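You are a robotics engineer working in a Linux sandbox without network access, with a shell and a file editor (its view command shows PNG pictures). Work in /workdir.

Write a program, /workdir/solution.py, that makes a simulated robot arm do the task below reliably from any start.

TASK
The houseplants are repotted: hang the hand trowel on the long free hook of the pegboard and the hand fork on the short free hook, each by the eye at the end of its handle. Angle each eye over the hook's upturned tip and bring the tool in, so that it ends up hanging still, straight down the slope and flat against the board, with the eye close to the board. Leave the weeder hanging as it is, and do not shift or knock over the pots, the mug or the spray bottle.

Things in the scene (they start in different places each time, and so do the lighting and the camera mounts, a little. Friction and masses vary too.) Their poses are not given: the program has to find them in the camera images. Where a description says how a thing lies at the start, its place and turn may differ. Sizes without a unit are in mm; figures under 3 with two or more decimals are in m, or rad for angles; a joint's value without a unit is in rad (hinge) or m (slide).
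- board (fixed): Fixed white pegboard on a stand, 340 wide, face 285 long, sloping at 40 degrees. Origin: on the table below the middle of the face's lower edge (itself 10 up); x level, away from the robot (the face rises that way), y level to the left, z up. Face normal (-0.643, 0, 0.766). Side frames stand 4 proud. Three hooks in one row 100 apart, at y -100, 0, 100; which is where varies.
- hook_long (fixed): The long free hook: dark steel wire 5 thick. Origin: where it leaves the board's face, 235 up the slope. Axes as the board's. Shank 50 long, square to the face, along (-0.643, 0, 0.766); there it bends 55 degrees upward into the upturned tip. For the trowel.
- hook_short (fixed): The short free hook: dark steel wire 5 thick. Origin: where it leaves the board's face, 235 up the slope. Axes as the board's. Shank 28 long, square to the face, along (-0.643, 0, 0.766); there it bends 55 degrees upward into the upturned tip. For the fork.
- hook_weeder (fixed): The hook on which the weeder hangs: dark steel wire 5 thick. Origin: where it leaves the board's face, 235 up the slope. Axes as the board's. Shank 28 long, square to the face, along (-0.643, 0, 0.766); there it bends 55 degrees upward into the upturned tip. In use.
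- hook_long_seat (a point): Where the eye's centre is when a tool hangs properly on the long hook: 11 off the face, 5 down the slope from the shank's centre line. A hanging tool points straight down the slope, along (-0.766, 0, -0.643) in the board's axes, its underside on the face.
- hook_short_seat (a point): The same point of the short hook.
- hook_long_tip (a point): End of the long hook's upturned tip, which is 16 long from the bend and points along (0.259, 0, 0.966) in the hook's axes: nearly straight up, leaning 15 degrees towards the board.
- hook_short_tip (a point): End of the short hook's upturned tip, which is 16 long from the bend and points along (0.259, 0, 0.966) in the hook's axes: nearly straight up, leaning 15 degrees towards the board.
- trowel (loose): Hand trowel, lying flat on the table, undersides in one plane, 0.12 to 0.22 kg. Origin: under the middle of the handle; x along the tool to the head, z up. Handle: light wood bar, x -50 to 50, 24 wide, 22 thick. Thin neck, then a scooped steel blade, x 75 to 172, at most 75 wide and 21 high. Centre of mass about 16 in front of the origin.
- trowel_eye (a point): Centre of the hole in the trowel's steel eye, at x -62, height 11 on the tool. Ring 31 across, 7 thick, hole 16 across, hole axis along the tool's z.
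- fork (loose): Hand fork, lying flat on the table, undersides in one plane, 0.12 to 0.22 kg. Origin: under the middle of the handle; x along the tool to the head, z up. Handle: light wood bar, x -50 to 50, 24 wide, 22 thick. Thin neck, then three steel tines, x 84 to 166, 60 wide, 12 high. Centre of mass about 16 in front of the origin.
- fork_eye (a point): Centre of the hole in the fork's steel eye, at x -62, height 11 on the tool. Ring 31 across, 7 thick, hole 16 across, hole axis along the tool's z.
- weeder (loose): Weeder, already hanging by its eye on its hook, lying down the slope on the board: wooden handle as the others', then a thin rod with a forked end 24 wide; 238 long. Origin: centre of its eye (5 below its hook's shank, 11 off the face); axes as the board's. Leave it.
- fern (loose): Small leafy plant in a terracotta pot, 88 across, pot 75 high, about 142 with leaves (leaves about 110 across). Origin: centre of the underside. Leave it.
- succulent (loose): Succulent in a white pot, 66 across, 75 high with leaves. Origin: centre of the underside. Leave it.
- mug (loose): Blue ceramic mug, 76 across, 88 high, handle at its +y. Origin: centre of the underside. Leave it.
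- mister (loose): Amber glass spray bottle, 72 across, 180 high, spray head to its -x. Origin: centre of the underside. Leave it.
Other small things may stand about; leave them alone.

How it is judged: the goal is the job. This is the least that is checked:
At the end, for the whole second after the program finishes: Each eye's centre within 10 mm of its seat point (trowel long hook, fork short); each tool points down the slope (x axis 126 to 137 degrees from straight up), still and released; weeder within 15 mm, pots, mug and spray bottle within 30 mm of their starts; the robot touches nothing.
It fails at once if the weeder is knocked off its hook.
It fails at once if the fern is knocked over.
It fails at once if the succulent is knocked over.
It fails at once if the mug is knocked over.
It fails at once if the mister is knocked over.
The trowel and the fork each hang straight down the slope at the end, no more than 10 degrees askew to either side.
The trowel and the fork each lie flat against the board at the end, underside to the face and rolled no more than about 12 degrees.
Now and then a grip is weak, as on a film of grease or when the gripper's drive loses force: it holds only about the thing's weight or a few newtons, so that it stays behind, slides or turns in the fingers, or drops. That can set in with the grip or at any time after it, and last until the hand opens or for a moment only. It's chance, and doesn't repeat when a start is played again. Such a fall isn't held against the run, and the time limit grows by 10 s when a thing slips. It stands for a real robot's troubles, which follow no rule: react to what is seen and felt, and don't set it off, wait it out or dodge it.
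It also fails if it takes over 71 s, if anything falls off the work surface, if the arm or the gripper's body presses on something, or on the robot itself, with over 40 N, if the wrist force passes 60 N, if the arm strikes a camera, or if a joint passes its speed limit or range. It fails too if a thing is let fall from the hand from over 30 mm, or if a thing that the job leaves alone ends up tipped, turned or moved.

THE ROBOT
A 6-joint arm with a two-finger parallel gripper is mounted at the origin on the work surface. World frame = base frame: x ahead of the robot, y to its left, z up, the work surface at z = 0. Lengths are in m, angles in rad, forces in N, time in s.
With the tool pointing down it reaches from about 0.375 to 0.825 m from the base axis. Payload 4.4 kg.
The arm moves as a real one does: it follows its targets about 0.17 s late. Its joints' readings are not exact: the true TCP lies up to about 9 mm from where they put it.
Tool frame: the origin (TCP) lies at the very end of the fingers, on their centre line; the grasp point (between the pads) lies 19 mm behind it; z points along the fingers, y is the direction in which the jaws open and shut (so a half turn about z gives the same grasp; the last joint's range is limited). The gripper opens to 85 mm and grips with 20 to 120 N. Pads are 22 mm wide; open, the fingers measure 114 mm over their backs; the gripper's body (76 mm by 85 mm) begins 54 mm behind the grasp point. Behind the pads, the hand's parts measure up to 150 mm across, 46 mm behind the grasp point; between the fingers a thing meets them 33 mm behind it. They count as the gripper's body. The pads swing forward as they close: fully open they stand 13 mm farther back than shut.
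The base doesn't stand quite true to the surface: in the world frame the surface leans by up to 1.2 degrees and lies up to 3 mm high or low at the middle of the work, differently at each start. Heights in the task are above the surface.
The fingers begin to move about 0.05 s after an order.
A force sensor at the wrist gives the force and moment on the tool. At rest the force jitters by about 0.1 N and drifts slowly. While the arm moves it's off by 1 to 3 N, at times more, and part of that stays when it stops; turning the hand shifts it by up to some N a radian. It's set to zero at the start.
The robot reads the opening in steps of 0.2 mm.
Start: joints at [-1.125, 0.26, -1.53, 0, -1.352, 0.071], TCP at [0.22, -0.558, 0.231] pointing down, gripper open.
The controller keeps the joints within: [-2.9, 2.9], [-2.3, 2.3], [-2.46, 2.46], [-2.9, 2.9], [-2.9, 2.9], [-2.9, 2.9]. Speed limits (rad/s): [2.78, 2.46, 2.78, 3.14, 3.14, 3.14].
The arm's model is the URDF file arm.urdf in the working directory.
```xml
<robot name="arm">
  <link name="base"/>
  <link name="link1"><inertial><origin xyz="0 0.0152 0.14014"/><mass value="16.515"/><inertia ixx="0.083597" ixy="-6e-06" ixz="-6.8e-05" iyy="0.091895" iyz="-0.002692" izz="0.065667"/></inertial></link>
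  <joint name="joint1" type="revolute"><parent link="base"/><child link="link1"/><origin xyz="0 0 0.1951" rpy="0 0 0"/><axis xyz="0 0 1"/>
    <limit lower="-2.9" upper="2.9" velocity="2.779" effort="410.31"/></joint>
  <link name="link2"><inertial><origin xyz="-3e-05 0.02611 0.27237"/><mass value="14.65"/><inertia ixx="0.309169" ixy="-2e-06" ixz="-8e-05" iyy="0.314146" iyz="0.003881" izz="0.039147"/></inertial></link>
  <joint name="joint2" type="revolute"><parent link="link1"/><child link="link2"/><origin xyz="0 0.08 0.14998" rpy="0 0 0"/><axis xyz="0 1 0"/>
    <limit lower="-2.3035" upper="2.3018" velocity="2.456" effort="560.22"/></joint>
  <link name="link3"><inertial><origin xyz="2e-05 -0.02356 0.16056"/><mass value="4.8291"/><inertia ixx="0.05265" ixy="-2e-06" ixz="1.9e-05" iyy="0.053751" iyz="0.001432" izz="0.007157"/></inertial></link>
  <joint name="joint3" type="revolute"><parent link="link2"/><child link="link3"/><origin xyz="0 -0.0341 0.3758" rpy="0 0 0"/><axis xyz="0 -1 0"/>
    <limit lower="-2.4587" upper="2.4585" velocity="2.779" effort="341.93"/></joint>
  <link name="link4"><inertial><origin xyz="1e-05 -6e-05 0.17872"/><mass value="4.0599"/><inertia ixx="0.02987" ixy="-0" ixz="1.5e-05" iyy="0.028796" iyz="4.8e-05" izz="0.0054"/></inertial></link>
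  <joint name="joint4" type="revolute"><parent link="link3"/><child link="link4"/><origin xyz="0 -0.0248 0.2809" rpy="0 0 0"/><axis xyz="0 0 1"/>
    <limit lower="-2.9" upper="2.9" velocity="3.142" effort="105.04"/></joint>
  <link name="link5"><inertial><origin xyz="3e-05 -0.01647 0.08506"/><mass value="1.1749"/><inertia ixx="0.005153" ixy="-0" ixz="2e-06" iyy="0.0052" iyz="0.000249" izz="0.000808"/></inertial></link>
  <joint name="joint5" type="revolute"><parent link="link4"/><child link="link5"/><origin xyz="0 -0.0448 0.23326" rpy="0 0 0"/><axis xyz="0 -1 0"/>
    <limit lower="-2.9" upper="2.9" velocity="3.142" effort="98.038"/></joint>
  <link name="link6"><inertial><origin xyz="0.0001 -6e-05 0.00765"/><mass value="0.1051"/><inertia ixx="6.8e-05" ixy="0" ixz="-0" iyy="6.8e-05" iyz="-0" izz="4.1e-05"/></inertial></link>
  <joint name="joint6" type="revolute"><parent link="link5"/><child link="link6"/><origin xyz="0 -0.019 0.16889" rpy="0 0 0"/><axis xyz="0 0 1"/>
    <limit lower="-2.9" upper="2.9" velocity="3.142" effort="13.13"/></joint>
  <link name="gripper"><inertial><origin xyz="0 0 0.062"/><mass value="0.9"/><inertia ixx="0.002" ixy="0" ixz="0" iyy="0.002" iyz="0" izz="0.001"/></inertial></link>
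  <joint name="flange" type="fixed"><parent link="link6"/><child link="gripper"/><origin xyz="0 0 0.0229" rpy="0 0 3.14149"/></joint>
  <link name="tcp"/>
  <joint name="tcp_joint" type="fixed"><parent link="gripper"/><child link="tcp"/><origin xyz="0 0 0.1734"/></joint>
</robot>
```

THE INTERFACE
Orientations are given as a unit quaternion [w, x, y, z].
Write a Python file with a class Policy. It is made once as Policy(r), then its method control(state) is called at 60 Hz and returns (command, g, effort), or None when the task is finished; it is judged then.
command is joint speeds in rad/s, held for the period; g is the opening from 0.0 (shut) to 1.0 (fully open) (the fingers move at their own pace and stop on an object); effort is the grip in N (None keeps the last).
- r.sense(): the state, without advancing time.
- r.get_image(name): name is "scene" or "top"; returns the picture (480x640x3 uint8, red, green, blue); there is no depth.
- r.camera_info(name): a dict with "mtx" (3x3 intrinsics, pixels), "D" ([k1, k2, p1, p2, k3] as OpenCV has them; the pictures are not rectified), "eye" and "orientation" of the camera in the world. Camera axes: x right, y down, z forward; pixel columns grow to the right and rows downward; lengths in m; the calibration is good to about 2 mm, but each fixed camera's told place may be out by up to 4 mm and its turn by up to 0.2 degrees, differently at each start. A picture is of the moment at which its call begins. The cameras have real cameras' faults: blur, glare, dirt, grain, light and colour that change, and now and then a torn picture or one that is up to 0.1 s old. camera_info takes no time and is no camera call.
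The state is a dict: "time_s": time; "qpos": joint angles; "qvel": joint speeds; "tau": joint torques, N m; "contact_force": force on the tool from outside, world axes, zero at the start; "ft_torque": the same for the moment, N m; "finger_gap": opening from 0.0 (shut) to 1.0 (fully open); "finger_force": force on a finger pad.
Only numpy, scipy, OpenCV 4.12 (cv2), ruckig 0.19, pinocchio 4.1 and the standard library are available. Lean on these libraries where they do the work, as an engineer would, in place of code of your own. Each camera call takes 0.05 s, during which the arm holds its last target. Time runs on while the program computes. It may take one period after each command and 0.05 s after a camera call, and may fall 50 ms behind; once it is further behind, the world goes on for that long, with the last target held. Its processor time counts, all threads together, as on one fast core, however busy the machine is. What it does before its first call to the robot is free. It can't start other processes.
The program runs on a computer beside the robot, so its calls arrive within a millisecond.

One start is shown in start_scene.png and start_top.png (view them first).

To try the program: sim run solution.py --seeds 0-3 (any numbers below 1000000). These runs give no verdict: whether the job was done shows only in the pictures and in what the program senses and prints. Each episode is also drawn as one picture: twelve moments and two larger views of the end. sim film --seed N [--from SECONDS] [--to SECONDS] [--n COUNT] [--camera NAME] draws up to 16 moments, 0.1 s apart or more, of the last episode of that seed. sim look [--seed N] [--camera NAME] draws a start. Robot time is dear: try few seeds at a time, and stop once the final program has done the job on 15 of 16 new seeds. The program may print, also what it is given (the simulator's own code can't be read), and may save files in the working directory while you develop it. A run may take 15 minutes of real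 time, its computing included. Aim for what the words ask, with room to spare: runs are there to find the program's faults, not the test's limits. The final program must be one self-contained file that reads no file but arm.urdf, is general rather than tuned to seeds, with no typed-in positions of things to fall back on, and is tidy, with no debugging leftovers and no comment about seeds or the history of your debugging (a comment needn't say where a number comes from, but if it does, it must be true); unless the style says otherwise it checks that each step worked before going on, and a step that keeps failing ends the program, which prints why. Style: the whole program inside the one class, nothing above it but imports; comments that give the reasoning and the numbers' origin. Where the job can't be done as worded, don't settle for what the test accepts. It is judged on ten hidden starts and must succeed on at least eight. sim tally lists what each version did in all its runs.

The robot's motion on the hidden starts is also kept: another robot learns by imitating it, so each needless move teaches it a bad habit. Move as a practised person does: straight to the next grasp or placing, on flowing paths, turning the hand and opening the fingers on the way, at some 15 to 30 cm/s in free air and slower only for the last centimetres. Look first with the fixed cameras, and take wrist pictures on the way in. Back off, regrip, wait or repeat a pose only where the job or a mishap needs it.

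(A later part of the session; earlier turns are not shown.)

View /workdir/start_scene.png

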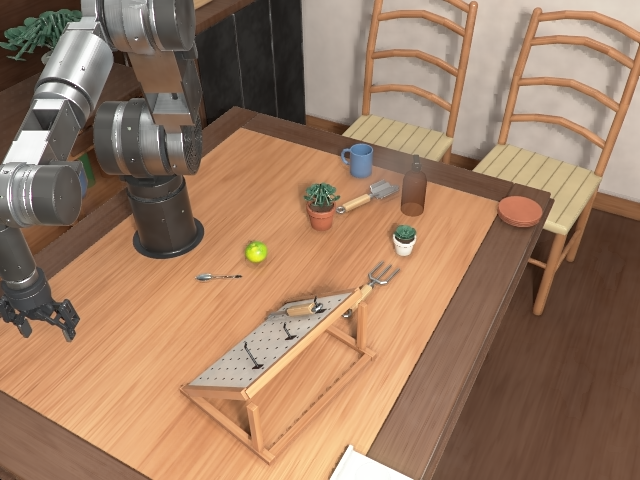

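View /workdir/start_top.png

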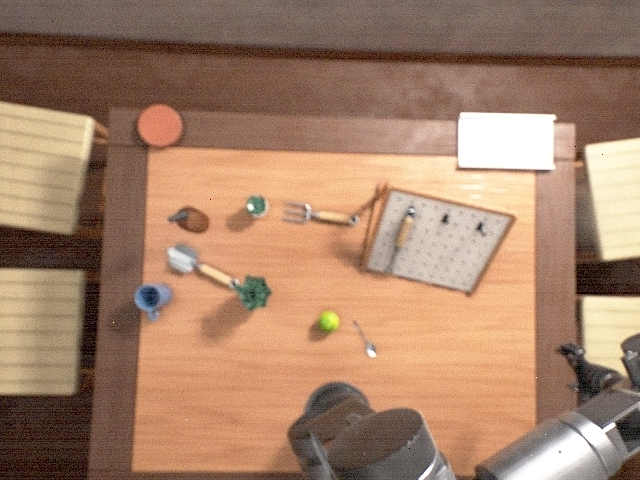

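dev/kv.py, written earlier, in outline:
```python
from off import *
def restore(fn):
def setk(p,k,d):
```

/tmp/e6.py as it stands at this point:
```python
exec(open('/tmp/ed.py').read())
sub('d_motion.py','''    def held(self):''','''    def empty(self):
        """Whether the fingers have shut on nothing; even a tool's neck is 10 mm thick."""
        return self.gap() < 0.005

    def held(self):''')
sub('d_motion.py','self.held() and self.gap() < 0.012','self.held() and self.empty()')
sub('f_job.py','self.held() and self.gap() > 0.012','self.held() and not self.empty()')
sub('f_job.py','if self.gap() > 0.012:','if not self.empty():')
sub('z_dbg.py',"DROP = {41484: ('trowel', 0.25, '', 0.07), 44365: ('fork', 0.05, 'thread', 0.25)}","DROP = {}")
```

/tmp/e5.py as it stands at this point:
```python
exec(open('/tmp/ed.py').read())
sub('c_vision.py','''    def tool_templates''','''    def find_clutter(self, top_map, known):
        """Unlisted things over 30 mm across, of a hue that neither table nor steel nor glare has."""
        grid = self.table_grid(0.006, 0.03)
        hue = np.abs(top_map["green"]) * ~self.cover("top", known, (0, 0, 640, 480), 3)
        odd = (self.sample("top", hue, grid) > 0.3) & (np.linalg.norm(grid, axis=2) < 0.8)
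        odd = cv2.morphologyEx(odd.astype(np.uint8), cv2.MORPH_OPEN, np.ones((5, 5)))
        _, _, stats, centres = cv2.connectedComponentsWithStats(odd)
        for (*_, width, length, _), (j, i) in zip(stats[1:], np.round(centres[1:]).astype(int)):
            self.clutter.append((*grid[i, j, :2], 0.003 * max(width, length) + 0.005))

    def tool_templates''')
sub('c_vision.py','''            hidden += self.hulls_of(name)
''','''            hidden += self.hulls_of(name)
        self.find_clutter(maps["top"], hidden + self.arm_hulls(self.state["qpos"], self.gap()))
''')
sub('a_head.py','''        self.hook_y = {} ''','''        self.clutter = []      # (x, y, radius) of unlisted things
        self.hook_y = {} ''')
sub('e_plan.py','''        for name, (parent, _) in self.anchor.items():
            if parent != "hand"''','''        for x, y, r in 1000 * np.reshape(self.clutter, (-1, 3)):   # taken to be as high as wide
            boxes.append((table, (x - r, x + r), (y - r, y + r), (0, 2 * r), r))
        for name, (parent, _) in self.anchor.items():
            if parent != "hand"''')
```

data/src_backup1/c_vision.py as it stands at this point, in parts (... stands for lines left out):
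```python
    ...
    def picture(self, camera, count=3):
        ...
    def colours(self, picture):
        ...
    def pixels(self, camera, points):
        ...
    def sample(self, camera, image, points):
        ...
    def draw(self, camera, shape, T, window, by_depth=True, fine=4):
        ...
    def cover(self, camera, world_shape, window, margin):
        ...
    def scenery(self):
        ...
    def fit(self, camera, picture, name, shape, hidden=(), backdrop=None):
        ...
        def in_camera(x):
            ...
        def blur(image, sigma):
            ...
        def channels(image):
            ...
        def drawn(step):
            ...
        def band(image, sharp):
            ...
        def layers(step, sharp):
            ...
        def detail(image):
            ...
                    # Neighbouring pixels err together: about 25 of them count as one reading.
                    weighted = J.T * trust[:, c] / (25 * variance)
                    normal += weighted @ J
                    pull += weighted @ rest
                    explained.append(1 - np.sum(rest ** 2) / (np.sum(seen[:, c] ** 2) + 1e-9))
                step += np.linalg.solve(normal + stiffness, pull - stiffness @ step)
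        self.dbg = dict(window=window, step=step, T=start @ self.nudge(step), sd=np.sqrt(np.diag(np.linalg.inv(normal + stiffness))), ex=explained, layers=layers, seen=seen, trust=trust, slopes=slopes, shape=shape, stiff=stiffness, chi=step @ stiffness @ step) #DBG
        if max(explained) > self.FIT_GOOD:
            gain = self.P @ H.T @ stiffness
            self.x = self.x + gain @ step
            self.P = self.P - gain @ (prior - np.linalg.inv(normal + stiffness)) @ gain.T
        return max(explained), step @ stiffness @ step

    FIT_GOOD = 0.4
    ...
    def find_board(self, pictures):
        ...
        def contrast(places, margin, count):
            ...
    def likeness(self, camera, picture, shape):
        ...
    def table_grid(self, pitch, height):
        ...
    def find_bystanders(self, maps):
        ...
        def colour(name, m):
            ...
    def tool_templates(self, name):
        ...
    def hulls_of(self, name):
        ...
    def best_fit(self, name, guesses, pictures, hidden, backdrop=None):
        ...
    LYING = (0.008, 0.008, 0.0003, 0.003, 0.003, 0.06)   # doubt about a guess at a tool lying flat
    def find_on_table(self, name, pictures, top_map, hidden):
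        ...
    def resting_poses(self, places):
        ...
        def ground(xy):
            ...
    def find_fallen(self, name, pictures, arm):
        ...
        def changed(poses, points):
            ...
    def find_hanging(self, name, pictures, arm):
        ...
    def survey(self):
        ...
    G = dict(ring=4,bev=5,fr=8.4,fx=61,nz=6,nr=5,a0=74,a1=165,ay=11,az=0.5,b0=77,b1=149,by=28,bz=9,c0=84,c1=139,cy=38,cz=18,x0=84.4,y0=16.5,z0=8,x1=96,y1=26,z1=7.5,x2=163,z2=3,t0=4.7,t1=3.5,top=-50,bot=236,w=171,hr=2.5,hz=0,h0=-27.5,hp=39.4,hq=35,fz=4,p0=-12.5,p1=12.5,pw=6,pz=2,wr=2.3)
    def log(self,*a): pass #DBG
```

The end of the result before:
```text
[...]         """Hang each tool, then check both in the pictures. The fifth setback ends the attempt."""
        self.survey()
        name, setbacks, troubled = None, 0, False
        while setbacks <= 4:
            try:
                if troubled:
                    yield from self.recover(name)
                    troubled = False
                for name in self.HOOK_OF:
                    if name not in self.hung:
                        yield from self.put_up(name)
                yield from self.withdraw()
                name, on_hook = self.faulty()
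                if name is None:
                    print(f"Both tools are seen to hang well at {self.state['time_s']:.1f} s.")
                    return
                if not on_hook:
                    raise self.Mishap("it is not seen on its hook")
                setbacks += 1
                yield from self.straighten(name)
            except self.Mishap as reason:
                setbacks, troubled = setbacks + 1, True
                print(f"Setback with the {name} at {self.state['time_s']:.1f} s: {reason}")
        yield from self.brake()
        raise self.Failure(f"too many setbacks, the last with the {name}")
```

```bash
cd /workdir; cat src/[a-z]_*.py > dev/t2.py; cat >> dev/t2.py <<'EOF'

    _hang, _faulty, _feel = hang, faulty, feel
    once = set()
    def hang(self, name):
        if name not in self.once:
            self.once.add(name)
            pads = self.pose((0, 0, -0.008)); T = np.linalg.inv(self.hand_on(name) @ pads)
            opts = [pads @ self.pose(pitch=a) @ T for a in (0.3, -0.3)]
            T = max(opts, key=lambda T: (self.frame('hand') @ T)[2, 0])
            if name == 'trowel':
                c = self.carry
                def carry(n, goal):
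                    yield from c(n, goal)
                    self.carry = c
                    self.anchor[n] = ('hand', T); self.x[self.STATE[n]] = 0
                    lean, q = self.choose_lean(n, self.hand_on(n))
                    yield from self.glide(self.frame('hand', q=q), 0.1)
                self.carry = carry
        yield from self._hang(name)
    def faulty(self):
        r = self._faulty()
        if 'f' not in self.once:
            self.once.add('f'); return 'trowel', True
        return r
    def feel(self, d, dist, speed):
        t = yield from self._feel(d, dist, speed)
        return None if dist == 0.013 and self.held() == 'fork' else t
EOF
sim run dev/t2.py --seeds 21 | grep -vE "route|surveyed|printed" | cut -c1-200
```

```text
seed 21: stopped at 11.61 s: the program stopped with an error, or used up its computing time (11.61 s, 1.68 s of it while the program computed)
  peaks (forces smoothed over 0.04 s; joint_speed as a share of its limit): {'wrist_N': 11.82, 'joint_speed': 0.25}
    Traceback (most recent call last):
      File "/workdir/dev/t2.py", line 101, in control
        return next(self.steps, None)
      File "/workdir/dev/t2.py", line 1619, in dbg_job
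        for c in self.job():
                 ~~~~~~~~^^
      File "/workdir/dev/t2.py", line 1588, in job
        yield from self.put_up(name)
      File "/workdir/dev/t2.py", line 1483, in put_up
        yield from self.hang(name)
      File "/workdir/dev/t2.py", line 1659, in hang
        yield from self._hang(name)
      File "/workdir/dev/t2.py", line 1448, in hang
        yield from self.carry(name, q)
      File "/workdir/dev/t2.py", line 1656, in carry
        lean, q = self.choose_lean(n, self.hand_on(n))
        ^^^^^^^
    TypeError: cannot unpack non-iterable NoneType object
    data/run_47188.pkl
    0.0 trowel grip [0.017 0.    0.006] 0.1392 (0.064, array([ 0.109,  0.698, -1.431, -0.006, -1.176, -0.011]))
    8.2 touch -0.0022 [ 0.001  0.013 -0.005]
    8.8 gap 0.0235 19.9769 [ 0.302  0.432 -0.435]
    8.8 lean -0.3491 [-0.796  0.249 -1.556  0.33  -1.453 -0.179]
seed 21 drawn, picture: /workdir/pics/film_113_21.png
1 run
```

```bash
cd /workdir; export OMP_NUM_THREADS=1 OPENBLAS_NUM_THREADS=1; python3 - <<'EOF'
import sys;sys.path.insert(0,'dev')
from kv import *
for f in (43377,44761,40997,44039,41484,44365):
    d,p=restore(f'data/run_{f}.pkl');N=[];p.note=lambda*a:N.append(a[0])
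    for k in d['kept']:
        if k.get('final') or k.get('lost'): continue
        n=k['name'];out=[]
        for a,s in ((0,0),(.08,0),(-.15,0),(.3,0),(-.5,0),(0,.012)):
            pics=setk(p,k,d);p.look=lambda:(pics,p.arm_hulls(k['q'],.024));pads=p.pose((0,0,-.008));N.clear()
            if a or s: p.anchor[n]=('hand',pads@p.pose(pitch=a)@np.linalg.inv(p.hand_on(n)@pads)@p.pose((s,0,0)));p.x[p.STATE[n]]=0
            t=time.process_time();ok=p.look_at_held(n);e=1000*p.apply(np.linalg.inv(p.frame('face'))@p.frame(n),p.EYE)
            if not(a or s): e0=e
            else: out.append('%s%s%s'%('' if ok else 'X','W' if len(N)>1 else '-',np.round(e-e0).astype(int)))
        print(f,n,*out,'%.1fs'%(time.process_time()-t))
EOF
```

```bash
cd /workdir; cat src/[a-z]_*.py > dev/t2.py; cat >> dev/t2.py <<'EOF'

    _faulty, _feel = faulty, feel
    once = set()
    def faulty(self):
        r = self._faulty()
        if 'f' not in self.once:
            self.once.add('f'); return 'trowel', True
        return r
    def feel(self, d, dist, speed):
        t = yield from self._feel(d, dist, speed)
        return None if dist == 0.013 and self.held() == 'fork' else t
EOF
sim run dev/t2.py --seeds 21 | grep -vE "route|surveyed|printed" | cut -c1-200
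```

```text
43377 trowel -[-2  1  0] W[-1  0  0] -[-7  7 17] -[ 36 -10  -5] -[ 3 -1 -1] 0.2s
43377 fork -[-2  0  1] -[11 -3 -3] -[-12   7  16] -[ 38 -14 -22] -[ 1 -1  1] 0.2s
44761 trowel -[-1  0  1] W[-2  0  0] -[ -3 -14  18] -[ 34  19 -21] -[0 0 0] 0.1s
44761 fork -[-1  1  1] -[ 5 -2 -2] -[-8  8 14] W[ 0  0 -1] -[ 2  0 -1] 0.2s
40997 trowel -[-3 -1  0] -[ 8 -1  0] -[ -6 -14  16] -[ 28  12 -19] -[1 1 1] 0.1s
40997 fork -[-1  0  0] -[ 9 -2 -2] -[-13   6  19] W[ 0  0 -1] -[ 1  0 -1] 0.2s
44039 trowel -[-2  2  5] -[ 5 -3 -3] W[1 0 0] -[ 26 -12 -21] -[1 0 1] 0.1s
44039 fork -[-2  1  2] -[ 5 -6 -8] W[-1  1  1] -[ 25 -13 -17] -[ 2 -1  0] 0.1s
41484 trowel -[-2  0  1] -[11  0 -1] W[-5 -1  1] W[-5 -1  1] -[6 1 0] 0.1s
41484 fork -[-3  0  0] -[ 6  0 -1] W[5 0 0] -[21  0 -5] -[6 0 0] 0.1s
44365 trowel -[-2  1  1] -[ 8 -4 -3] W[-13  24  66] W[ 9 -5 -2] -[1 0 0] 0.1s
44365 fork -[-1 -1  2] -[ 5 -1 -3] W[-13  12  91] -[ 31 -10 -10] -[4 1 7] 0.1s
```

```text
seed 21: ran (38.84 s, 2.79 s of it while the program computed)
  peaks (forces smoothed over 0.04 s; joint_speed as a share of its limit): {'wrist_N': 15.83, 'joint_speed': 0.31}
    data/run_47188.pkl
    0.0 trowel grip [0.017 0.    0.006] 0.1392 (0.064, array([ 0.109,  0.698, -1.431, -0.006, -1.176, -0.011]))
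    8.2 touch -0.0022 [ 0.001  0.013 -0.005]
    8.8 gap 0.0235 19.9802 [ 0.043  0.617 -0.647]
    8.8 lean -0.3491 [-0.796  0.249 -1.556  0.33  -1.453 -0.179]
    12.1 look [0.889 5.188 0.843 5.95 ] [ 2.89  -2.038  0.893] inhand [  4.385   0.13   -2.218 -22.543   0.23    7.071] arm [-0.418 -8.081  5.194 -0.432 -0.022 -0.597]
    15.6 waited 0.0667
    16.3 tug [ 4.562  0.444 15.175]
    The trowel is on its hook at 16.3 s.
    16.5 fork grip [0.017 0.    0.006] 0.1392 (0.064, array([ 0.641,  0.202, -2.093,  0.188, -0.874,  1.515]))
    21.3 gap 0.0235 20.3195 [1.964 0.697 9.297]
    21.3 lean -0.3491 [-0.629  0.273 -1.561  0.346 -1.377 -0.032]
    25.3 look [0.872 1.866 0.833 3.561] [ 0.948 -0.156 -0.29 ] inhand [ 0.211 -0.149 -2.728 -0.832 -0.784 -5.63 ] arm [-0.472 -7.718  4.93  -0.301 -0.136 -0.26 ]
    28.6 waited 0.0
    29.7 look [0.832 4.03  0.683 0.95 ] [-0.077 -2.526  0.708] inhand [  1.157  -0.531  -1.76   -0.769 -10.703 -11.272] arm [ 1.449 -7.467  4.529 -4.173  3.454  0.058]
    29.7 no tug [ 0.006 -0.003  0.016]
    The fork is on its hook at 29.7 s.
    31.5 hanging trowel [-1.236 -4.482 -0.409] 0.2284 [0.65, 0.75]
    31.5 hanging fork [ 1.6   -2.781 -0.634] -0.3278 [0.69, 0.83]
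    34.4 gap 0.0236 19.4173 [ 0.389 -3.06   0.782]
    35.5 tug [ 4.447  0.305 16.053]
    The trowel is on its hook at 35.5 s.
    37.2 hanging trowel [ 0.932 -1.631 -0.805] -0.6547 [0.53, 0.76]
    37.2 hanging fork [-0.513 -3.248 -0.053] -0.0393 [0.71, 0.82]
    Both tools are seen to hang well at 37.2 s.
seed 21 drawn, picture: /workdir/pics/film_114_21.png
1 run
```

```bash
cd /workdir; export OMP_NUM_THREADS=1 OPENBLAS_NUM_THREADS=1; ls data/run_*.pkl | wc -l; cat > dev/turn.py <<'EOF'
from kv import *
import glob
from multiprocessing import Pool
def one(fn):
    try: d,p=restore(fn)
    except Exception as e: return ''
    p.note=lambda*a:0;res=[]
    for k in d['kept']:
        if k.get('final') or k.get('lost') or 'name' not in k or k['anchor'][k['name']][0]!='hand' or 'backdrop' not in k: continue
        n=k['name'];pics=setk(p,k,d);hid=p.arm_hulls(k['q'],.024)
        eye=lambda:1000*p.apply(np.linalg.inv(p.frame('face'))@p.frame(n),p.EYE)
        if eye()[2]<35: continue
        F=lambda:[p.fit(c,pics[c],n,p.shapes[n],hid,p.backdrop[c]) for c in p.CAMERAS]
        f=F();e0=eye();s='%s %6s'%(fn[9:14],n)+' nom %s |'%np.round([x[0] if x else 0 for x in f],2)
        pads=p.pose((0,0,-.008))
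        for a in (-.6,-.4,-.2,-.1,0,.1,.2,.4,.6):
            setk(p,k,d);T=pads@p.pose(pitch=a)@np.linalg.inv(p.hand_on(n)@pads);p.anchor[n]=('hand',T);p.x[p.STATE[n]]=0
            if len(sys.argv)>1:
                p.reset(n,0,(.005,.001,.004,.02,.15,.015))
            f=F();s+=' %s:%d'%('/'.join('%2.0f'%(100*x[0]) if x else '--' for x in f),np.linalg.norm((eye()-e0)))
        res.append(s)
    return '\n'.join(res)
with Pool(4) as pool: print('\n'.join(r for r in pool.map(one,sorted(glob.glob('data/run_*.pkl'))) if r))
EOF
python3 dev/turn.py; echo; python3 dev/turn.py wide
```

```text
24
40467 trowel nom [0.75 0.82] | 15/44:56 14/82:36 70/80:15 70/81:1 75/83:2 78/82:7 79/78:11 59/70:36 58/63:54
40467   fork nom [0.83 0.  ] | 16/--:47 59/--:25 63/--:14 74/--:7 83/--:0 87/--:9 86/--:17 49/--:31 58/--:46
40997 trowel nom [0.84 0.78] | 33/57:42 29/71:27 44/83:16 64/79:11 84/78:0 54/85:4 59/77:12 40/75:25 41/48:39
40997   fork nom [0.85 0.88] | 47/48:49 83/52:35 87/50:11 87/86:2 85/89:0 71/75:5 25/63:16 23/64:30 46/69:47
41484 trowel nom [0.67 0.57] | 61/10:44 55/54:33 68/36:12 66/48:4 67/58:0 57/55:3 39/34:15 15/29:30  3/33:45
41484   fork nom [0.79 0.  ] | 66/--:25 72/--:16 80/--:8 81/--:3 79/--:0 72/--:4 49/--:8 24/--:21 44/--:26
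41504 trowel nom [0.85 0.91] | 81/27:48 82/35:35 87/85:5 87/91:1 85/92:0 76/90:1 55/90:9 75/28:30 28/48:50
41504   fork nom [0.76 0.92] | 68/67:58 73/65:33 75/71:12 75/91:3 76/92:1 71/93:10 67/86:14 30/71:38 15/57:57
41518 trowel nom [0.7  0.87] | 49/29:35 50/45:22 70/88:5 70/89:2 70/88:0 65/88:1 39/88:16 19/66:35 17/78:48
41518   fork nom [0.68 0.86] | 36/80:46 40/79:29 67/46:10 70/84:2 68/83:3 63/84:5 32/71:15 19/81:31 16/84:47
41863 trowel nom [0.82 0.71] | 40/47:53 65/60:32 76/67:10 79/69:4 82/71:0 81/69:1 77/62:3 10/35:29 22/29:44
41863   fork nom [0.87 0.88] | 47/48:52 79/49:27 86/47:14 87/88:3 87/88:1 84/87:1 75/48:8 22/60:27 29/63:47
41949 trowel nom [0.87 0.  ] | 31/--:15 29/--:10 63/--:19 83/--:6 87/--:0 81/--:7 26/--:5 39/--:10 20/--:15
41949   fork nom [0.89 0.91] | 79/54:47 77/36:32 73/55:8 72/91:1 89/91:0 64/92:3 75/59:9 43/81:30 45/74:39
42204 trowel nom [0.87 0.  ] | 68/--:10 66/--:7 51/--:3 53/--:2 87/--:0 62/--:1 74/--:3 54/92:7 31/89:12
42204   fork nom [0.57 0.76] | 53/49:12 55/51:16 55/60:9 57/76:4 57/77:1 54/72:4 47/69:15 47/62:23 52/59:19
43193 trowel nom [0.9  0.74] | 51/37:54 43/29:36 86/72:7 89/74:3 90/74:0 87/71:3 31/42:19 36/20:40 39/26:58
43193   fork nom [0.75 0.84] | 52/83:43 75/75:22 78/69:8 78/83:1 75/84:0 54/92:9 41/74:20 53/80:28 42/65:47
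43349 trowel nom [0.8  0.89] | 73/34:51 78/48:36 83/61:17 84/84:4 81/89:0 61/90:2 70/78:15 34/59:32 32/35:48
43349   fork nom [0.82 0.89] | 67/53:48 80/45:30 83/63:14 83/85:3 82/89:0 77/89:3 69/70:16 60/84:25 15/92:46
43377 trowel nom [0.88 0.9 ] | 81/ 4:44 82/27:31 87/70:13 88/89:4 88/90:0 85/90:2 73/90:4 68/52:26 71/33:34
43377   fork nom [0.82 0.89] | 45/68:51 70/77:30 82/68:14 83/85:3 82/90:0 77/91:3 30/80:15 33/74:33 23/78:50
43420 trowel nom [0.7  0.88] | 56/87:24 69/89:12 75/89:4 76/87:0 70/89:0 63/87:0 46/84:1 37/84:18 62/71:20
43420   fork nom [0.63 0.86] | 61/59:30 65/55:14 71/83:6 70/85:4 63/86:0 55/90:1 14/91:8 29/88:21 13/92:32
43463 trowel nom [0.72 0.85] | 57/--:42 53/--:30 51/--:14 67/86:3 72/85:0 45/83:5 49/79:15 23/81:31 22/--:47
43463   fork nom [0.65 0.85] | 48/54:30 45/69:23 78/57:12 73/89:2 65/85:0 52/83:4 26/81:11 37/85:25 15/89:37
43643 trowel nom [0.68 0.76] | 75/15:42 72/14:28 63/61:10 64/76:3 68/76:0 56/77:5 51/78:12 30/61:32 27/30:49
43643   fork nom [0.53 0.87] | 53/81:50 48/71:31 51/64:14 54/87:2 53/87:0 46/86:5 37/86:14 31/73:29 21/41:45
44039 trowel nom [0.82 0.75] | 51/61:45 54/71:28 66/77:9 86/77:3 82/75:0 62/72:5 42/59:15 37/28:32 23/14:46
44039   fork nom [0.93 0.72] | 64/41:40 67/49:28 60/58:15 91/65:5 93/72:0 53/72:4 52/56:7 32/36:28 13/34:43
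44365 trowel nom [0.71 0.69] | 69/ 6:49 59/16:34 68/73:12 71/69:3 71/69:0 62/69:2 41/62:25 57/22:39 59/20:55
44365   fork nom [0.56 0.76] | 59/37:43 63/41:22 59/59:9 57/77:4 56/75:1 53/73:3 40/48:19 25/31:35 37/30:51
44761 trowel nom [0.77 0.76] | 40/20:43 26/57:35 51/62:8 55/65:2 77/76:0 51/78:1 26/80:14  9/70:31 28/53:46
44761   fork nom [0.79 0.9 ] | 47/39:48 45/58:31 50/46:14 82/89:4 80/90:0 74/89:1 44/53:10 36/60:29 10/67:46
45041 trowel nom [0.81 0.82] | 73/--:33 67/86:19 43/84:9 78/82:2 81/82:0 74/84:2 41/82:8 11/84:32  8/74:47
45041   fork nom [0.82 0.  ] | 77/--:41 70/--:26 60/--:11 81/--:4 82/--:0 79/--:5 40/--:16 49/91:28 75/97:49
45649 trowel nom [0.93 0.  ] | 57/--:11 55/--:8 47/--:11 90/--:3 93/--:0 93/--:2 67/--:8 34/--:11 40/--:15
45649   fork nom [0.9  0.88] | 78/54:38 76/44:22 84/53:8 85/86:4 90/88:0 78/87:5 75/81:12 68/50:25 41/68:45
46727 trowel nom [0.83 0.74] | 62/19:48 63/47:34 74/70:11 86/69:9 83/73:2 72/70:2 35/64:15 46/26:30 27/34:50
46727   fork nom [0.64 0.86] | 83/58:46 67/62:28 72/57:8 66/83:2 64/86:0 57/84:3 30/63:14 22/62:31 40/62:48
47156 trowel nom [0.86 0.96] | 59/--:12 75/--:6 76/--:2 77/--:1 86/96:1 71/94:0 67/91:3 21/86:16 50/24:19
47156   fork nom [0.8  0.88] | 60/54:43 83/59:32 82/59:11 81/88:1 80/88:0 74/89:1 68/75:19 69/75:31 27/81:49
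47188 trowel nom [0.88 0.84] | 49/56:44 48/43:28 83/79:8 87/84:2 88/83:1 85/83:3 75/81:6 37/56:30  6/51:45
47188   fork nom [0.87 0.84] | 73/36:45 80/45:32 85/51:18 87/83:4 87/84:0 83/83:1 69/81:3 49/68:27 17/80:48
47409 trowel nom [0.83 0.82] | 58/16:45 59/19:31 88/70:8 88/78:4 83/82:1 75/84:1 63/76:6 58/31:23  9/14:43
47409   fork nom [0.77 0.88] | 57/51:36 77/61:22 85/69:9 84/87:3 77/87:1 68/82:4 58/75:10 23/63:29 15/72:43

40467 trowel nom [0.75 0.82] | 17/87:37 17/84:28 79/83:3 71/83:4 75/83:4 79/82:5 81/82:6 59/73:30 59/71:43
40467   fork nom [0.83 0.  ] | 13/--:47 66/--:21 66/--:10 75/--:3 82/--:0 87/--:7 88/--:10 88/--:15 59/--:37
40997 trowel nom [0.84 0.78] | 35/69:16 37/79:9 58/78:16 65/83:13 84/80:2 54/84:3 61/85:4 50/51:29 46/48:43
40997   fork nom [0.85 0.88] | 86/63:6 89/87:1 88/88:0 87/88:0 85/88:1 79/88:0 74/89:0 25/65:25 47/69:35
41484 trowel nom [0.67 0.57] | 63/49:34 61/17:19 65/29:11 65/47:2 67/57:0 67/57:2 15/34:15 33/50:21 10/36:45
41484   fork nom [0.79 0.  ] | 75/--:11 80/--:5 81/--:4 81/--:3 80/--:2 78/--:0 73/--:0 58/--:22 55/--:22
41504 trowel nom [0.85 0.91] | 83/38:37 85/35:27 88/91:1 87/91:0 85/91:0 82/91:1 57/90:4 74/81:20 30/65:43
41504   fork nom [0.76 0.92] | 84/84:5 84/80:4 77/92:2 74/92:1 78/92:0 70/93:11 69/89:13 56/75:26 24/58:61
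41518 trowel nom [0.7  0.87] | 51/47:20 70/42:3 70/89:3 70/89:3 69/88:2 69/89:1 40/90:8 26/69:31 16/85:43
41518   fork nom [0.68 0.86] | 45/80:19 68/51:7 71/84:2 70/83:3 68/82:5 65/86:0 61/87:2 15/81:29 16/84:51
41863 trowel nom [0.82 0.71] | 79/69:18 86/69:3 86/69:2 85/68:3 83/69:1 80/69:2 80/69:0 32/36:29 21/49:66
41863   fork nom [0.87 0.88] | 84/43:23 89/89:3 88/87:1 88/87:0 87/86:3 86/88:1 85/89:2 77/61:6 30/65:56
41949 trowel nom [0.87 0.  ] | 31/--:15 32/--:10 68/--:10 86/--:5 87/--:1 87/--:2 26/--:5 38/--:10 31/--:15
41949   fork nom [0.89 0.91] | 83/66:7 76/57:5 73/61:1 71/58:4 89/92:0 67/92:2 79/93:3 74/70:10 68/87:31
42204 trowel nom [0.87 0.  ] | 78/--:5 66/--:6 52/--:2 64/--:9 86/--:0 62/--:13 77/--:1 47/90:11 31/89:11
42204   fork nom [0.57 0.76] | 53/48:11 56/59:10 55/68:7 57/76:3 56/74:1 55/71:4 61/67:21 56/62:25 54/55:21
43193 trowel nom [0.9  0.74] | 83/73:5 84/73:5 87/73:5 89/72:4 90/74:1 90/73:1 86/64:0 39/26:40 40/31:53
43193   fork nom [0.75 0.84] | 79/67:15 78/74:3 78/75:5 78/74:5 77/91:4 61/71:13 48/86:23 57/81:27 50/70:49
43349 trowel nom [0.8  0.89] | 84/74:11 84/85:3 84/81:4 84/80:4 83/83:3 79/88:1 57/89:2 34/90:11 32/36:48
43349   fork nom [0.82 0.89] | 83/51:19 83/83:3 82/88:0 83/89:0 83/88:0 83/88:0 79/89:0 57/74:23 56/64:32
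43377 trowel nom [0.88 0.9 ] | 87/50:27 88/89:3 88/87:7 88/90:0 88/90:1 87/90:1 88/90:1 69/55:25 87/27:30
43377   fork nom [0.82 0.89] | 80/72:20 83/79:7 84/85:3 83/88:0 83/90:0 81/91:1 77/90:2 44/76:25 34/82:59
43420 trowel nom [0.7  0.88] | 77/89:7 77/89:4 77/88:0 76/87:2 69/87:3 69/88:1 61/88:2 42/85:9 46/60:2
43420   fork nom [0.63 0.86] | 74/53:16 74/56:11 73/84:7 70/84:1 63/86:1 62/85:2 55/86:2 30/88:23 13/92:33
43463 trowel nom [0.72 0.85] | 76/51:21 75/76:1 69/79:9 67/80:1 71/82:0 67/84:1 55/82:0 59/83:16 45/--:61
43463   fork nom [0.65 0.85] | 49/54:27 80/50:9 80/56:2 77/83:2 66/85:1 62/86:2 39/82:8 42/83:19 26/90:32
43643 trowel nom [0.68 0.76] | 74/25:23 70/74:3 62/74:1 69/74:1 69/76:0 66/75:1 60/74:2 32/53:29 34/47:43
43643   fork nom [0.53 0.87] | 56/79:36 52/64:18 52/87:7 54/87:2 52/87:1 49/87:2 46/86:3 55/75:15 30/41:43
44039 trowel nom [0.82 0.75] | 67/55:27 66/67:17 69/78:5 85/75:1 83/74:0 79/75:3 65/75:5 40/47:19 29/17:46
44039   fork nom [0.93 0.72] | 73/45:25 69/48:18 60/60:10 92/71:0 93/72:1 92/72:3 88/72:4 55/52:9 40/39:26
44365 trowel nom [0.71 0.69] | 69/11:42 60/60:31 69/71:7 73/69:4 70/70:1 70/68:0 68/70:0 58/48:28 74/27:47
44365   fork nom [0.56 0.76] | 64/31:36 64/49:9 59/76:5 58/76:4 55/78:3 55/78:2 54/78:3 37/29:35 42/28:54
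44761 trowel nom [0.77 0.76] | 39/64:37 46/70:6 54/72:2 54/72:2 77/76:1 53/78:2 37/82:15 18/82:21 27/45:27
44761   fork nom [0.79 0.9 ] | 46/46:60 48/57:29 46/59:28 81/63:2 81/59:2 79/90:1 78/90:0 61/57:20 71/58:34
45041 trowel nom [0.81 0.82] | 80/--:24 71/85:11 46/84:6 82/83:0 80/82:0 76/82:1 26/85:14 15/84:28 15/73:51
45041   fork nom [0.82 0.  ] | 80/--:38 66/--:25 82/--:4 82/--:1 82/--:0 81/--:1 44/--:10 50/91:25 73/92:51
45649 trowel nom [0.93 0.  ] | 59/--:11 57/--:3 47/--:9 91/--:1 93/--:0 90/--:5 70/--:3 35/--:11 41/--:15
45649   fork nom [0.9  0.88] | 79/53:27 75/57:12 85/86:4 85/87:4 90/88:0 80/88:3 79/88:3 76/52:17 43/66:45
46727 trowel nom [0.83 0.74] | 64/73:38 72/23:22 81/72:7 86/73:4 82/74:0 74/72:1 68/72:2 54/36:26 21/42:44
46727   fork nom [0.64 0.86] | 81/63:12 81/54:8 70/84:0 65/84:0 65/85:0 37/86:2 38/65:6 27/62:29 40/62:39
47156 trowel nom [0.86 0.96] | 73/--:3 77/--:2 76/--:1 87/96:1 87/96:0 71/95:0 72/95:1 44/93:4 61/21:14
47156   fork nom [0.8  0.88] | 81/81:7 82/83:4 81/75:2 81/64:3 80/63:4 77/88:0 69/87:1 79/75:11 30/81:51
47188 trowel nom [0.88 0.84] | 73/50:29 81/50:23 86/83:3 88/84:0 88/85:0 86/84:0 86/84:1 45/62:25 41/57:27
47188   fork nom [0.87 0.84] | 86/62:16 85/66:10 86/80:5 87/83:2 87/84:0 87/84:0 84/84:0 52/65:25 49/67:31
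47409 trowel nom [0.83 0.82] | 60/18:42 90/78:2 89/78:2 88/79:3 84/80:1 80/82:1 70/84:2 74/73:15 29/21:43
47409   fork nom [0.77 0.88] | 84/88:3 85/83:3 84/85:3 84/87:2 80/87:1 69/86:1 60/88:1 65/66:21 68/71:26
```

```bash
cd /workdir; export OMP_NUM_THREADS=1 OPENBLAS_NUM_THREADS=1; cat > /tmp/e8.py <<'EOF'
exec(open('/tmp/ed.py').read())
C='c_vision.py'
sub(C,'''        if max(explained) > self.FIT_GOOD:''','''        self.dbg_gain = [np.linalg.lstsq(A, seen, rcond=None)[1], np.linalg.lstsq(A[:, -2:], seen, rcond=None)[1]] if backdrop is not None else None #DBG
        if max(explained) > self.FIT_GOOD:''')
EOF
python3 /tmp/e8.py; cat > dev/turn2.py <<'EOF'
from kv import *
import glob
from multiprocessing import Pool
def one(fn):
    try: d,p=restore(fn)
    except Exception as e: return []
    p.note=lambda*a:0;res=[]
    for k in d['kept']:
        if k.get('final') or k.get('lost') or 'name' not in k or k['anchor'][k['name']][0]!='hand' or 'backdrop' not in k: continue
        n=k['name'];pics=setk(p,k,d);hid=p.arm_hulls(k['q'],.024)
        eye=lambda:1000*p.apply(np.linalg.inv(p.frame('face'))@p.frame(n),p.EYE)
        if eye()[2]<35: continue
        def F():
            o=[]
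            for c in p.CAMERAS:
                p.dbg_gain=None;f=p.fit(c,pics[c],n,p.shapes[n],hid,p.backdrop[c]);g=p.dbg_gain
                o.append([*f,*g[0],*g[1]] if f and len(g[0])==2 and len(g[1])==2 else [0]*6)
            return np.array(o),eye()
        r={'id':fn[9:14]+n,'nom':F()};pads=p.pose((0,0,-.008))
        for a in np.round(np.arange(-.9,.91,.05),2):
          for wide in (0,1):
            if not wide and round(a*100)%10: continue
            setk(p,k,d);T=pads@p.pose(pitch=a)@np.linalg.inv(p.hand_on(n)@pads);p.anchor[n]=('hand',T);p.x[p.STATE[n]]=0
            if wide: p.reset(n,0,(.005,.001,.004,.02,.1,.015))
            r[a,wide]=F()
        res.append(r)
    return res
with Pool(4) as pool: R=sum(pool.map(one,sorted(glob.glob('data/run_*.pkl'))),[])
pickle.dump(R,open('data/turn.pkl','wb'))
for r in R:
    g=lambda o:o[:,4:]-o[:,2:4]
    g0=g(r['nom'][0]);print(r['id'],*['%3.0f:%-2d'%(100*np.mean((g(r[a,0][0])/(g0+1e-9))[g0>0]),np.linalg.norm(r[a,0][1]-r['nom'][1])) for a in (-.6,-.4,-.2,-.1,.1,.2,.4,.6)],'| best wide',max((round(100*np.mean((g(v[0])/(g0+1e-9))[g0>0])),int(np.linalg.norm(v[1]-r['nom'][1]))) for kk,v in r.items() if kk not in('id','nom') and kk[1]))
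EOF
time python3 dev/turn2.py
```

```text
40467trowel   4:56   5:36  33:15  79:1   98:7    0:11  62:36  52:54 | best wide (102, 2)
40467fork   2:47  41:25  73:14 104:7   99:9    0:17  73:31  78:46 | best wide (105, 3)
40997trowel  30:42  40:27  76:16  84:11  84:4   80:12  58:25  58:39 | best wide (99, 2)
40997fork  86:49  86:35  70:11  99:2   74:5   43:16  26:30  28:47 | best wide (112, 27)
41484trowel  70:44 115:33 119:12 112:4   80:3   76:15  52:30  46:45 | best wide (142, 33)
numpy/_core/fromnumeric.py:3860: RuntimeWarning: Mean of empty slice.
  return _methods._mean(a, axis=axis, dtype=dtype,
numpy/_core/_methods.py:144: RuntimeWarning: invalid value encountered in scalar divide
  ret = ret.dtype.type(ret / rcount)
Traceback (most recent call last):
  File "/workdir/dev/turn2.py", line 32, in <module>
    g0=g(r['nom'][0]);print(r['id'],*['%3.0f:%-2d'%(100*np.mean((g(r[a,0][0])/(g0+1e-9))[g0>0]),np.linalg.norm(r[a,0][1]-r['nom'][1])) for a in (-.6,-.4,-.2,-.1,.1,.2,.4,.6)],'| best wide',max((round(100*np.mean((g(v[0])/(g0+1e-9))[g0>0])),int(np.linalg.norm(v[1]-r['nom'][1]))) for kk,v in r.items() if kk not in('id','nom') and kk[1]))
                                                                                                                                                                                             ~~~^^^^^^^^^^^^^^^^^^^^^^^^^^^^^^^^^^^^^^^^^^^^^^^^^^^^^^^^^^^^^^^^^^^^^^^^^^^^^^^^^^^^^^^^^^^^^^^^^^^^^^^^^^^^^^^^^^^^^^^^^^^^^^^^^^^^^^^^^^^^^^^^
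  File "/workdir/dev/turn2.py", line 32, in <genexpr>
    g0=g(r['nom'][0]);print(r['id'],*['%3.0f:%-2d'%(100*np.mean((g(r[a,0][0])/(g0+1e-9))[g0>0]),np.linalg.norm(r[a,0][1]-r['nom'][1])) for a in (-.6,-.4,-.2,-.1,.1,.2,.4,.6)],'| best wide',max((round(100*np.mean((g(v[0])/(g0+1e-9))[g0>0])),int(np.linalg.norm(v[1]-r['nom'][1]))) for kk,v in r.items() if kk not in('id','nom') and kk[1]))
                                                                                                                                                                                                  ~~~~~^^^^^^^^^^^^^^^^^^^^^^^^^^^^^^^^^^^^^^^^
ValueError: cannot convert float NaN to integer

real	1m39.132s
user	5m38.570s
sys	0m1.600s
```

```bash
cd /workdir; cat > dev/turn3.py <<'EOF'
import pickle,numpy as np,warnings;warnings.simplefilter('ignore')
R=pickle.load(open('data/turn.pkl','rb'))
R=[r for r in R if r['nom'][0][:,0].max()>0];print(len(R))
def scores(C,mode):
    O=np.array([c[0] for c in C]);seen=O[:,:,0]>0;use=seen[0] if seen[0].any() else seen.any(0)
    O=O[:,use]
    if mode=='q': return O[:,:,0].mean(1)
    g=O[:,:,4:]-O[:,:,2:4];e=g/(O[:,:,4:]+1e-9)
    if mode=='gain': return (g/(g.max(0)+1e-9)).mean((1,2))
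    if mode=='share': return e.mean((1,2))
    if mode=='sharemax': return e.max(2).mean(1)
    if mode=='both': return (e.mean((1,2))+(g/(g.max(0)+1e-9)).mean((1,2)))/2
for G in ((),(-.2,.2),(-.3,0,.3),(-.45,-.15,.15,.45),(-.6,-.4,-.2,0,.2,.4,.6)):
  for mode in ('q','gain','share','sharemax','both') if G else ('q',):
    for m in (.03,.06,.1) if G else (0,):
        out=[]
        for a in (0,-.1,.1,-.2,.2,-.3,.3,-.5,.5):
            E=[]
            for r in R:
                C=[r['nom'] if a==0 else r[a,0]]+[r[k] for k in [(round(a+g,2)+0.,1) for g in G] if k in r]
                s=scores(C,mode);s[0]+=m;E.append(np.linalg.norm(C[s.argmax()][1]-r['nom'][1]))
            out.append(int((np.array(E)>(3 if a==0 else 6)).sum()))
        print(len(G),mode.ljust(8),m,out)
EOF
python3 dev/turn3.py
```

```text
45
0 q        0 [0, 4, 5, 40, 38, 44, 44, 45, 45]
2 q        0.03 [3, 4, 6, 8, 8, 9, 12, 30, 36]
2 q        0.06 [1, 5, 6, 12, 8, 10, 13, 31, 37]
2 q        0.1 [0, 4, 5, 18, 14, 12, 13, 31, 37]
2 gain     0.03 [5, 5, 6, 12, 8, 10, 14, 28, 36]
2 gain     0.06 [4, 5, 5, 15, 8, 10, 14, 28, 36]
2 gain     0.1 [2, 5, 7, 17, 10, 11, 14, 28, 36]
2 share    0.03 [2, 4, 7, 6, 8, 10, 10, 28, 36]
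2 share    0.06 [0, 4, 8, 11, 10, 10, 11, 29, 36]
2 share    0.1 [0, 4, 6, 16, 12, 11, 11, 31, 36]
2 sharemax 0.03 [3, 4, 6, 4, 9, 7, 10, 27, 36]
2 sharemax 0.06 [0, 4, 6, 6, 9, 7, 10, 27, 36]
2 sharemax 0.1 [0, 5, 5, 10, 12, 8, 12, 28, 38]
2 both     0.03 [4, 5, 6, 10, 8, 10, 13, 28, 36]
2 both     0.06 [2, 5, 7, 12, 8, 10, 13, 29, 36]
2 both     0.1 [2, 4, 8, 14, 10, 10, 13, 30, 36]
3 q        0.03 [5, 5, 6, 13, 6, 5, 9, 20, 24]
3 q        0.06 [3, 5, 4, 17, 6, 6, 9, 22, 24]
3 q        0.1 [0, 5, 5, 22, 13, 8, 11, 22, 24]
3 gain     0.03 [5, 7, 8, 10, 7, 7, 7, 20, 21]
3 gain     0.06 [3, 8, 9, 12, 8, 8, 7, 20, 21]
3 gain     0.1 [3, 7, 8, 16, 8, 9, 7, 22, 21]
3 share    0.03 [3, 5, 6, 8, 6, 4, 7, 19, 22]
3 share    0.06 [1, 4, 8, 14, 9, 4, 7, 19, 22]
3 share    0.1 [1, 4, 6, 17, 13, 5, 8, 22, 24]
3 sharemax 0.03 [2, 4, 5, 7, 6, 2, 9, 17, 21]
3 sharemax 0.06 [1, 5, 5, 11, 7, 3, 10, 18, 21]
3 sharemax 0.1 [0, 4, 5, 14, 9, 4, 10, 18, 21]
3 both     0.03 [4, 6, 8, 9, 6, 5, 7, 20, 21]
3 both     0.06 [2, 7, 9, 13, 7, 6, 7, 20, 21]
3 both     0.1 [1, 5, 7, 16, 9, 6, 7, 22, 21]
4 q        0.03 [3, 2, 4, 11, 6, 10, 9, 7, 12]
4 q        0.06 [1, 3, 4, 11, 7, 12, 9, 9, 12]
4 q        0.1 [1, 4, 6, 18, 11, 15, 11, 9, 12]
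4 gain     0.03 [7, 4, 11, 14, 8, 10, 7, 11, 12]
4 gain     0.06 [4, 3, 11, 15, 8, 10, 7, 11, 12]
4 gain     0.1 [4, 4, 9, 18, 9, 11, 8, 11, 12]
4 share    0.03 [2, 3, 8, 8, 6, 7, 7, 7, 12]
4 share    0.06 [1, 4, 8, 10, 8, 7, 7, 7, 12]
4 share    0.1 [1, 5, 6, 14, 9, 10, 8, 8, 12]
4 sharemax 0.03 [5, 2, 6, 5, 6, 8, 8, 5, 12]
4 sharemax 0.06 [1, 3, 4, 6, 7, 8, 8, 5, 12]
4 sharemax 0.1 [0, 4, 5, 10, 7, 10, 9, 5, 13]
4 both     0.03 [4, 3, 8, 10, 6, 7, 8, 6, 12]
4 both     0.06 [4, 4, 9, 13, 7, 8, 8, 6, 12]
4 both     0.1 [2, 4, 9, 16, 8, 9, 9, 8, 12]
7 q        0.03 [4, 5, 8, 9, 8, 9, 10, 9, 11]
7 q        0.06 [1, 5, 6, 12, 8, 10, 10, 9, 11]
7 q        0.1 [1, 5, 6, 19, 14, 12, 10, 11, 12]
7 gain     0.03 [8, 8, 8, 11, 9, 9, 9, 8, 7]
7 gain     0.06 [6, 7, 7, 14, 9, 9, 9, 8, 7]
7 gain     0.1 [5, 7, 8, 14, 11, 11, 9, 8, 7]
7 share    0.03 [5, 4, 7, 5, 6, 6, 8, 6, 10]
7 share    0.06 [1, 5, 9, 10, 8, 6, 8, 6, 10]
7 share    0.1 [1, 5, 6, 15, 10, 7, 8, 7, 10]
7 sharemax 0.03 [4, 4, 6, 4, 7, 3, 5, 3, 10]
7 sharemax 0.06 [1, 4, 5, 6, 7, 4, 5, 3, 10]
7 sharemax 0.1 [0, 4, 5, 9, 10, 6, 6, 5, 11]
7 both     0.03 [7, 6, 7, 8, 6, 6, 7, 4, 8]
7 both     0.06 [5, 7, 8, 11, 6, 8, 7, 4, 8]
7 both     0.1 [3, 6, 9, 13, 8, 9, 7, 6, 8]
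```

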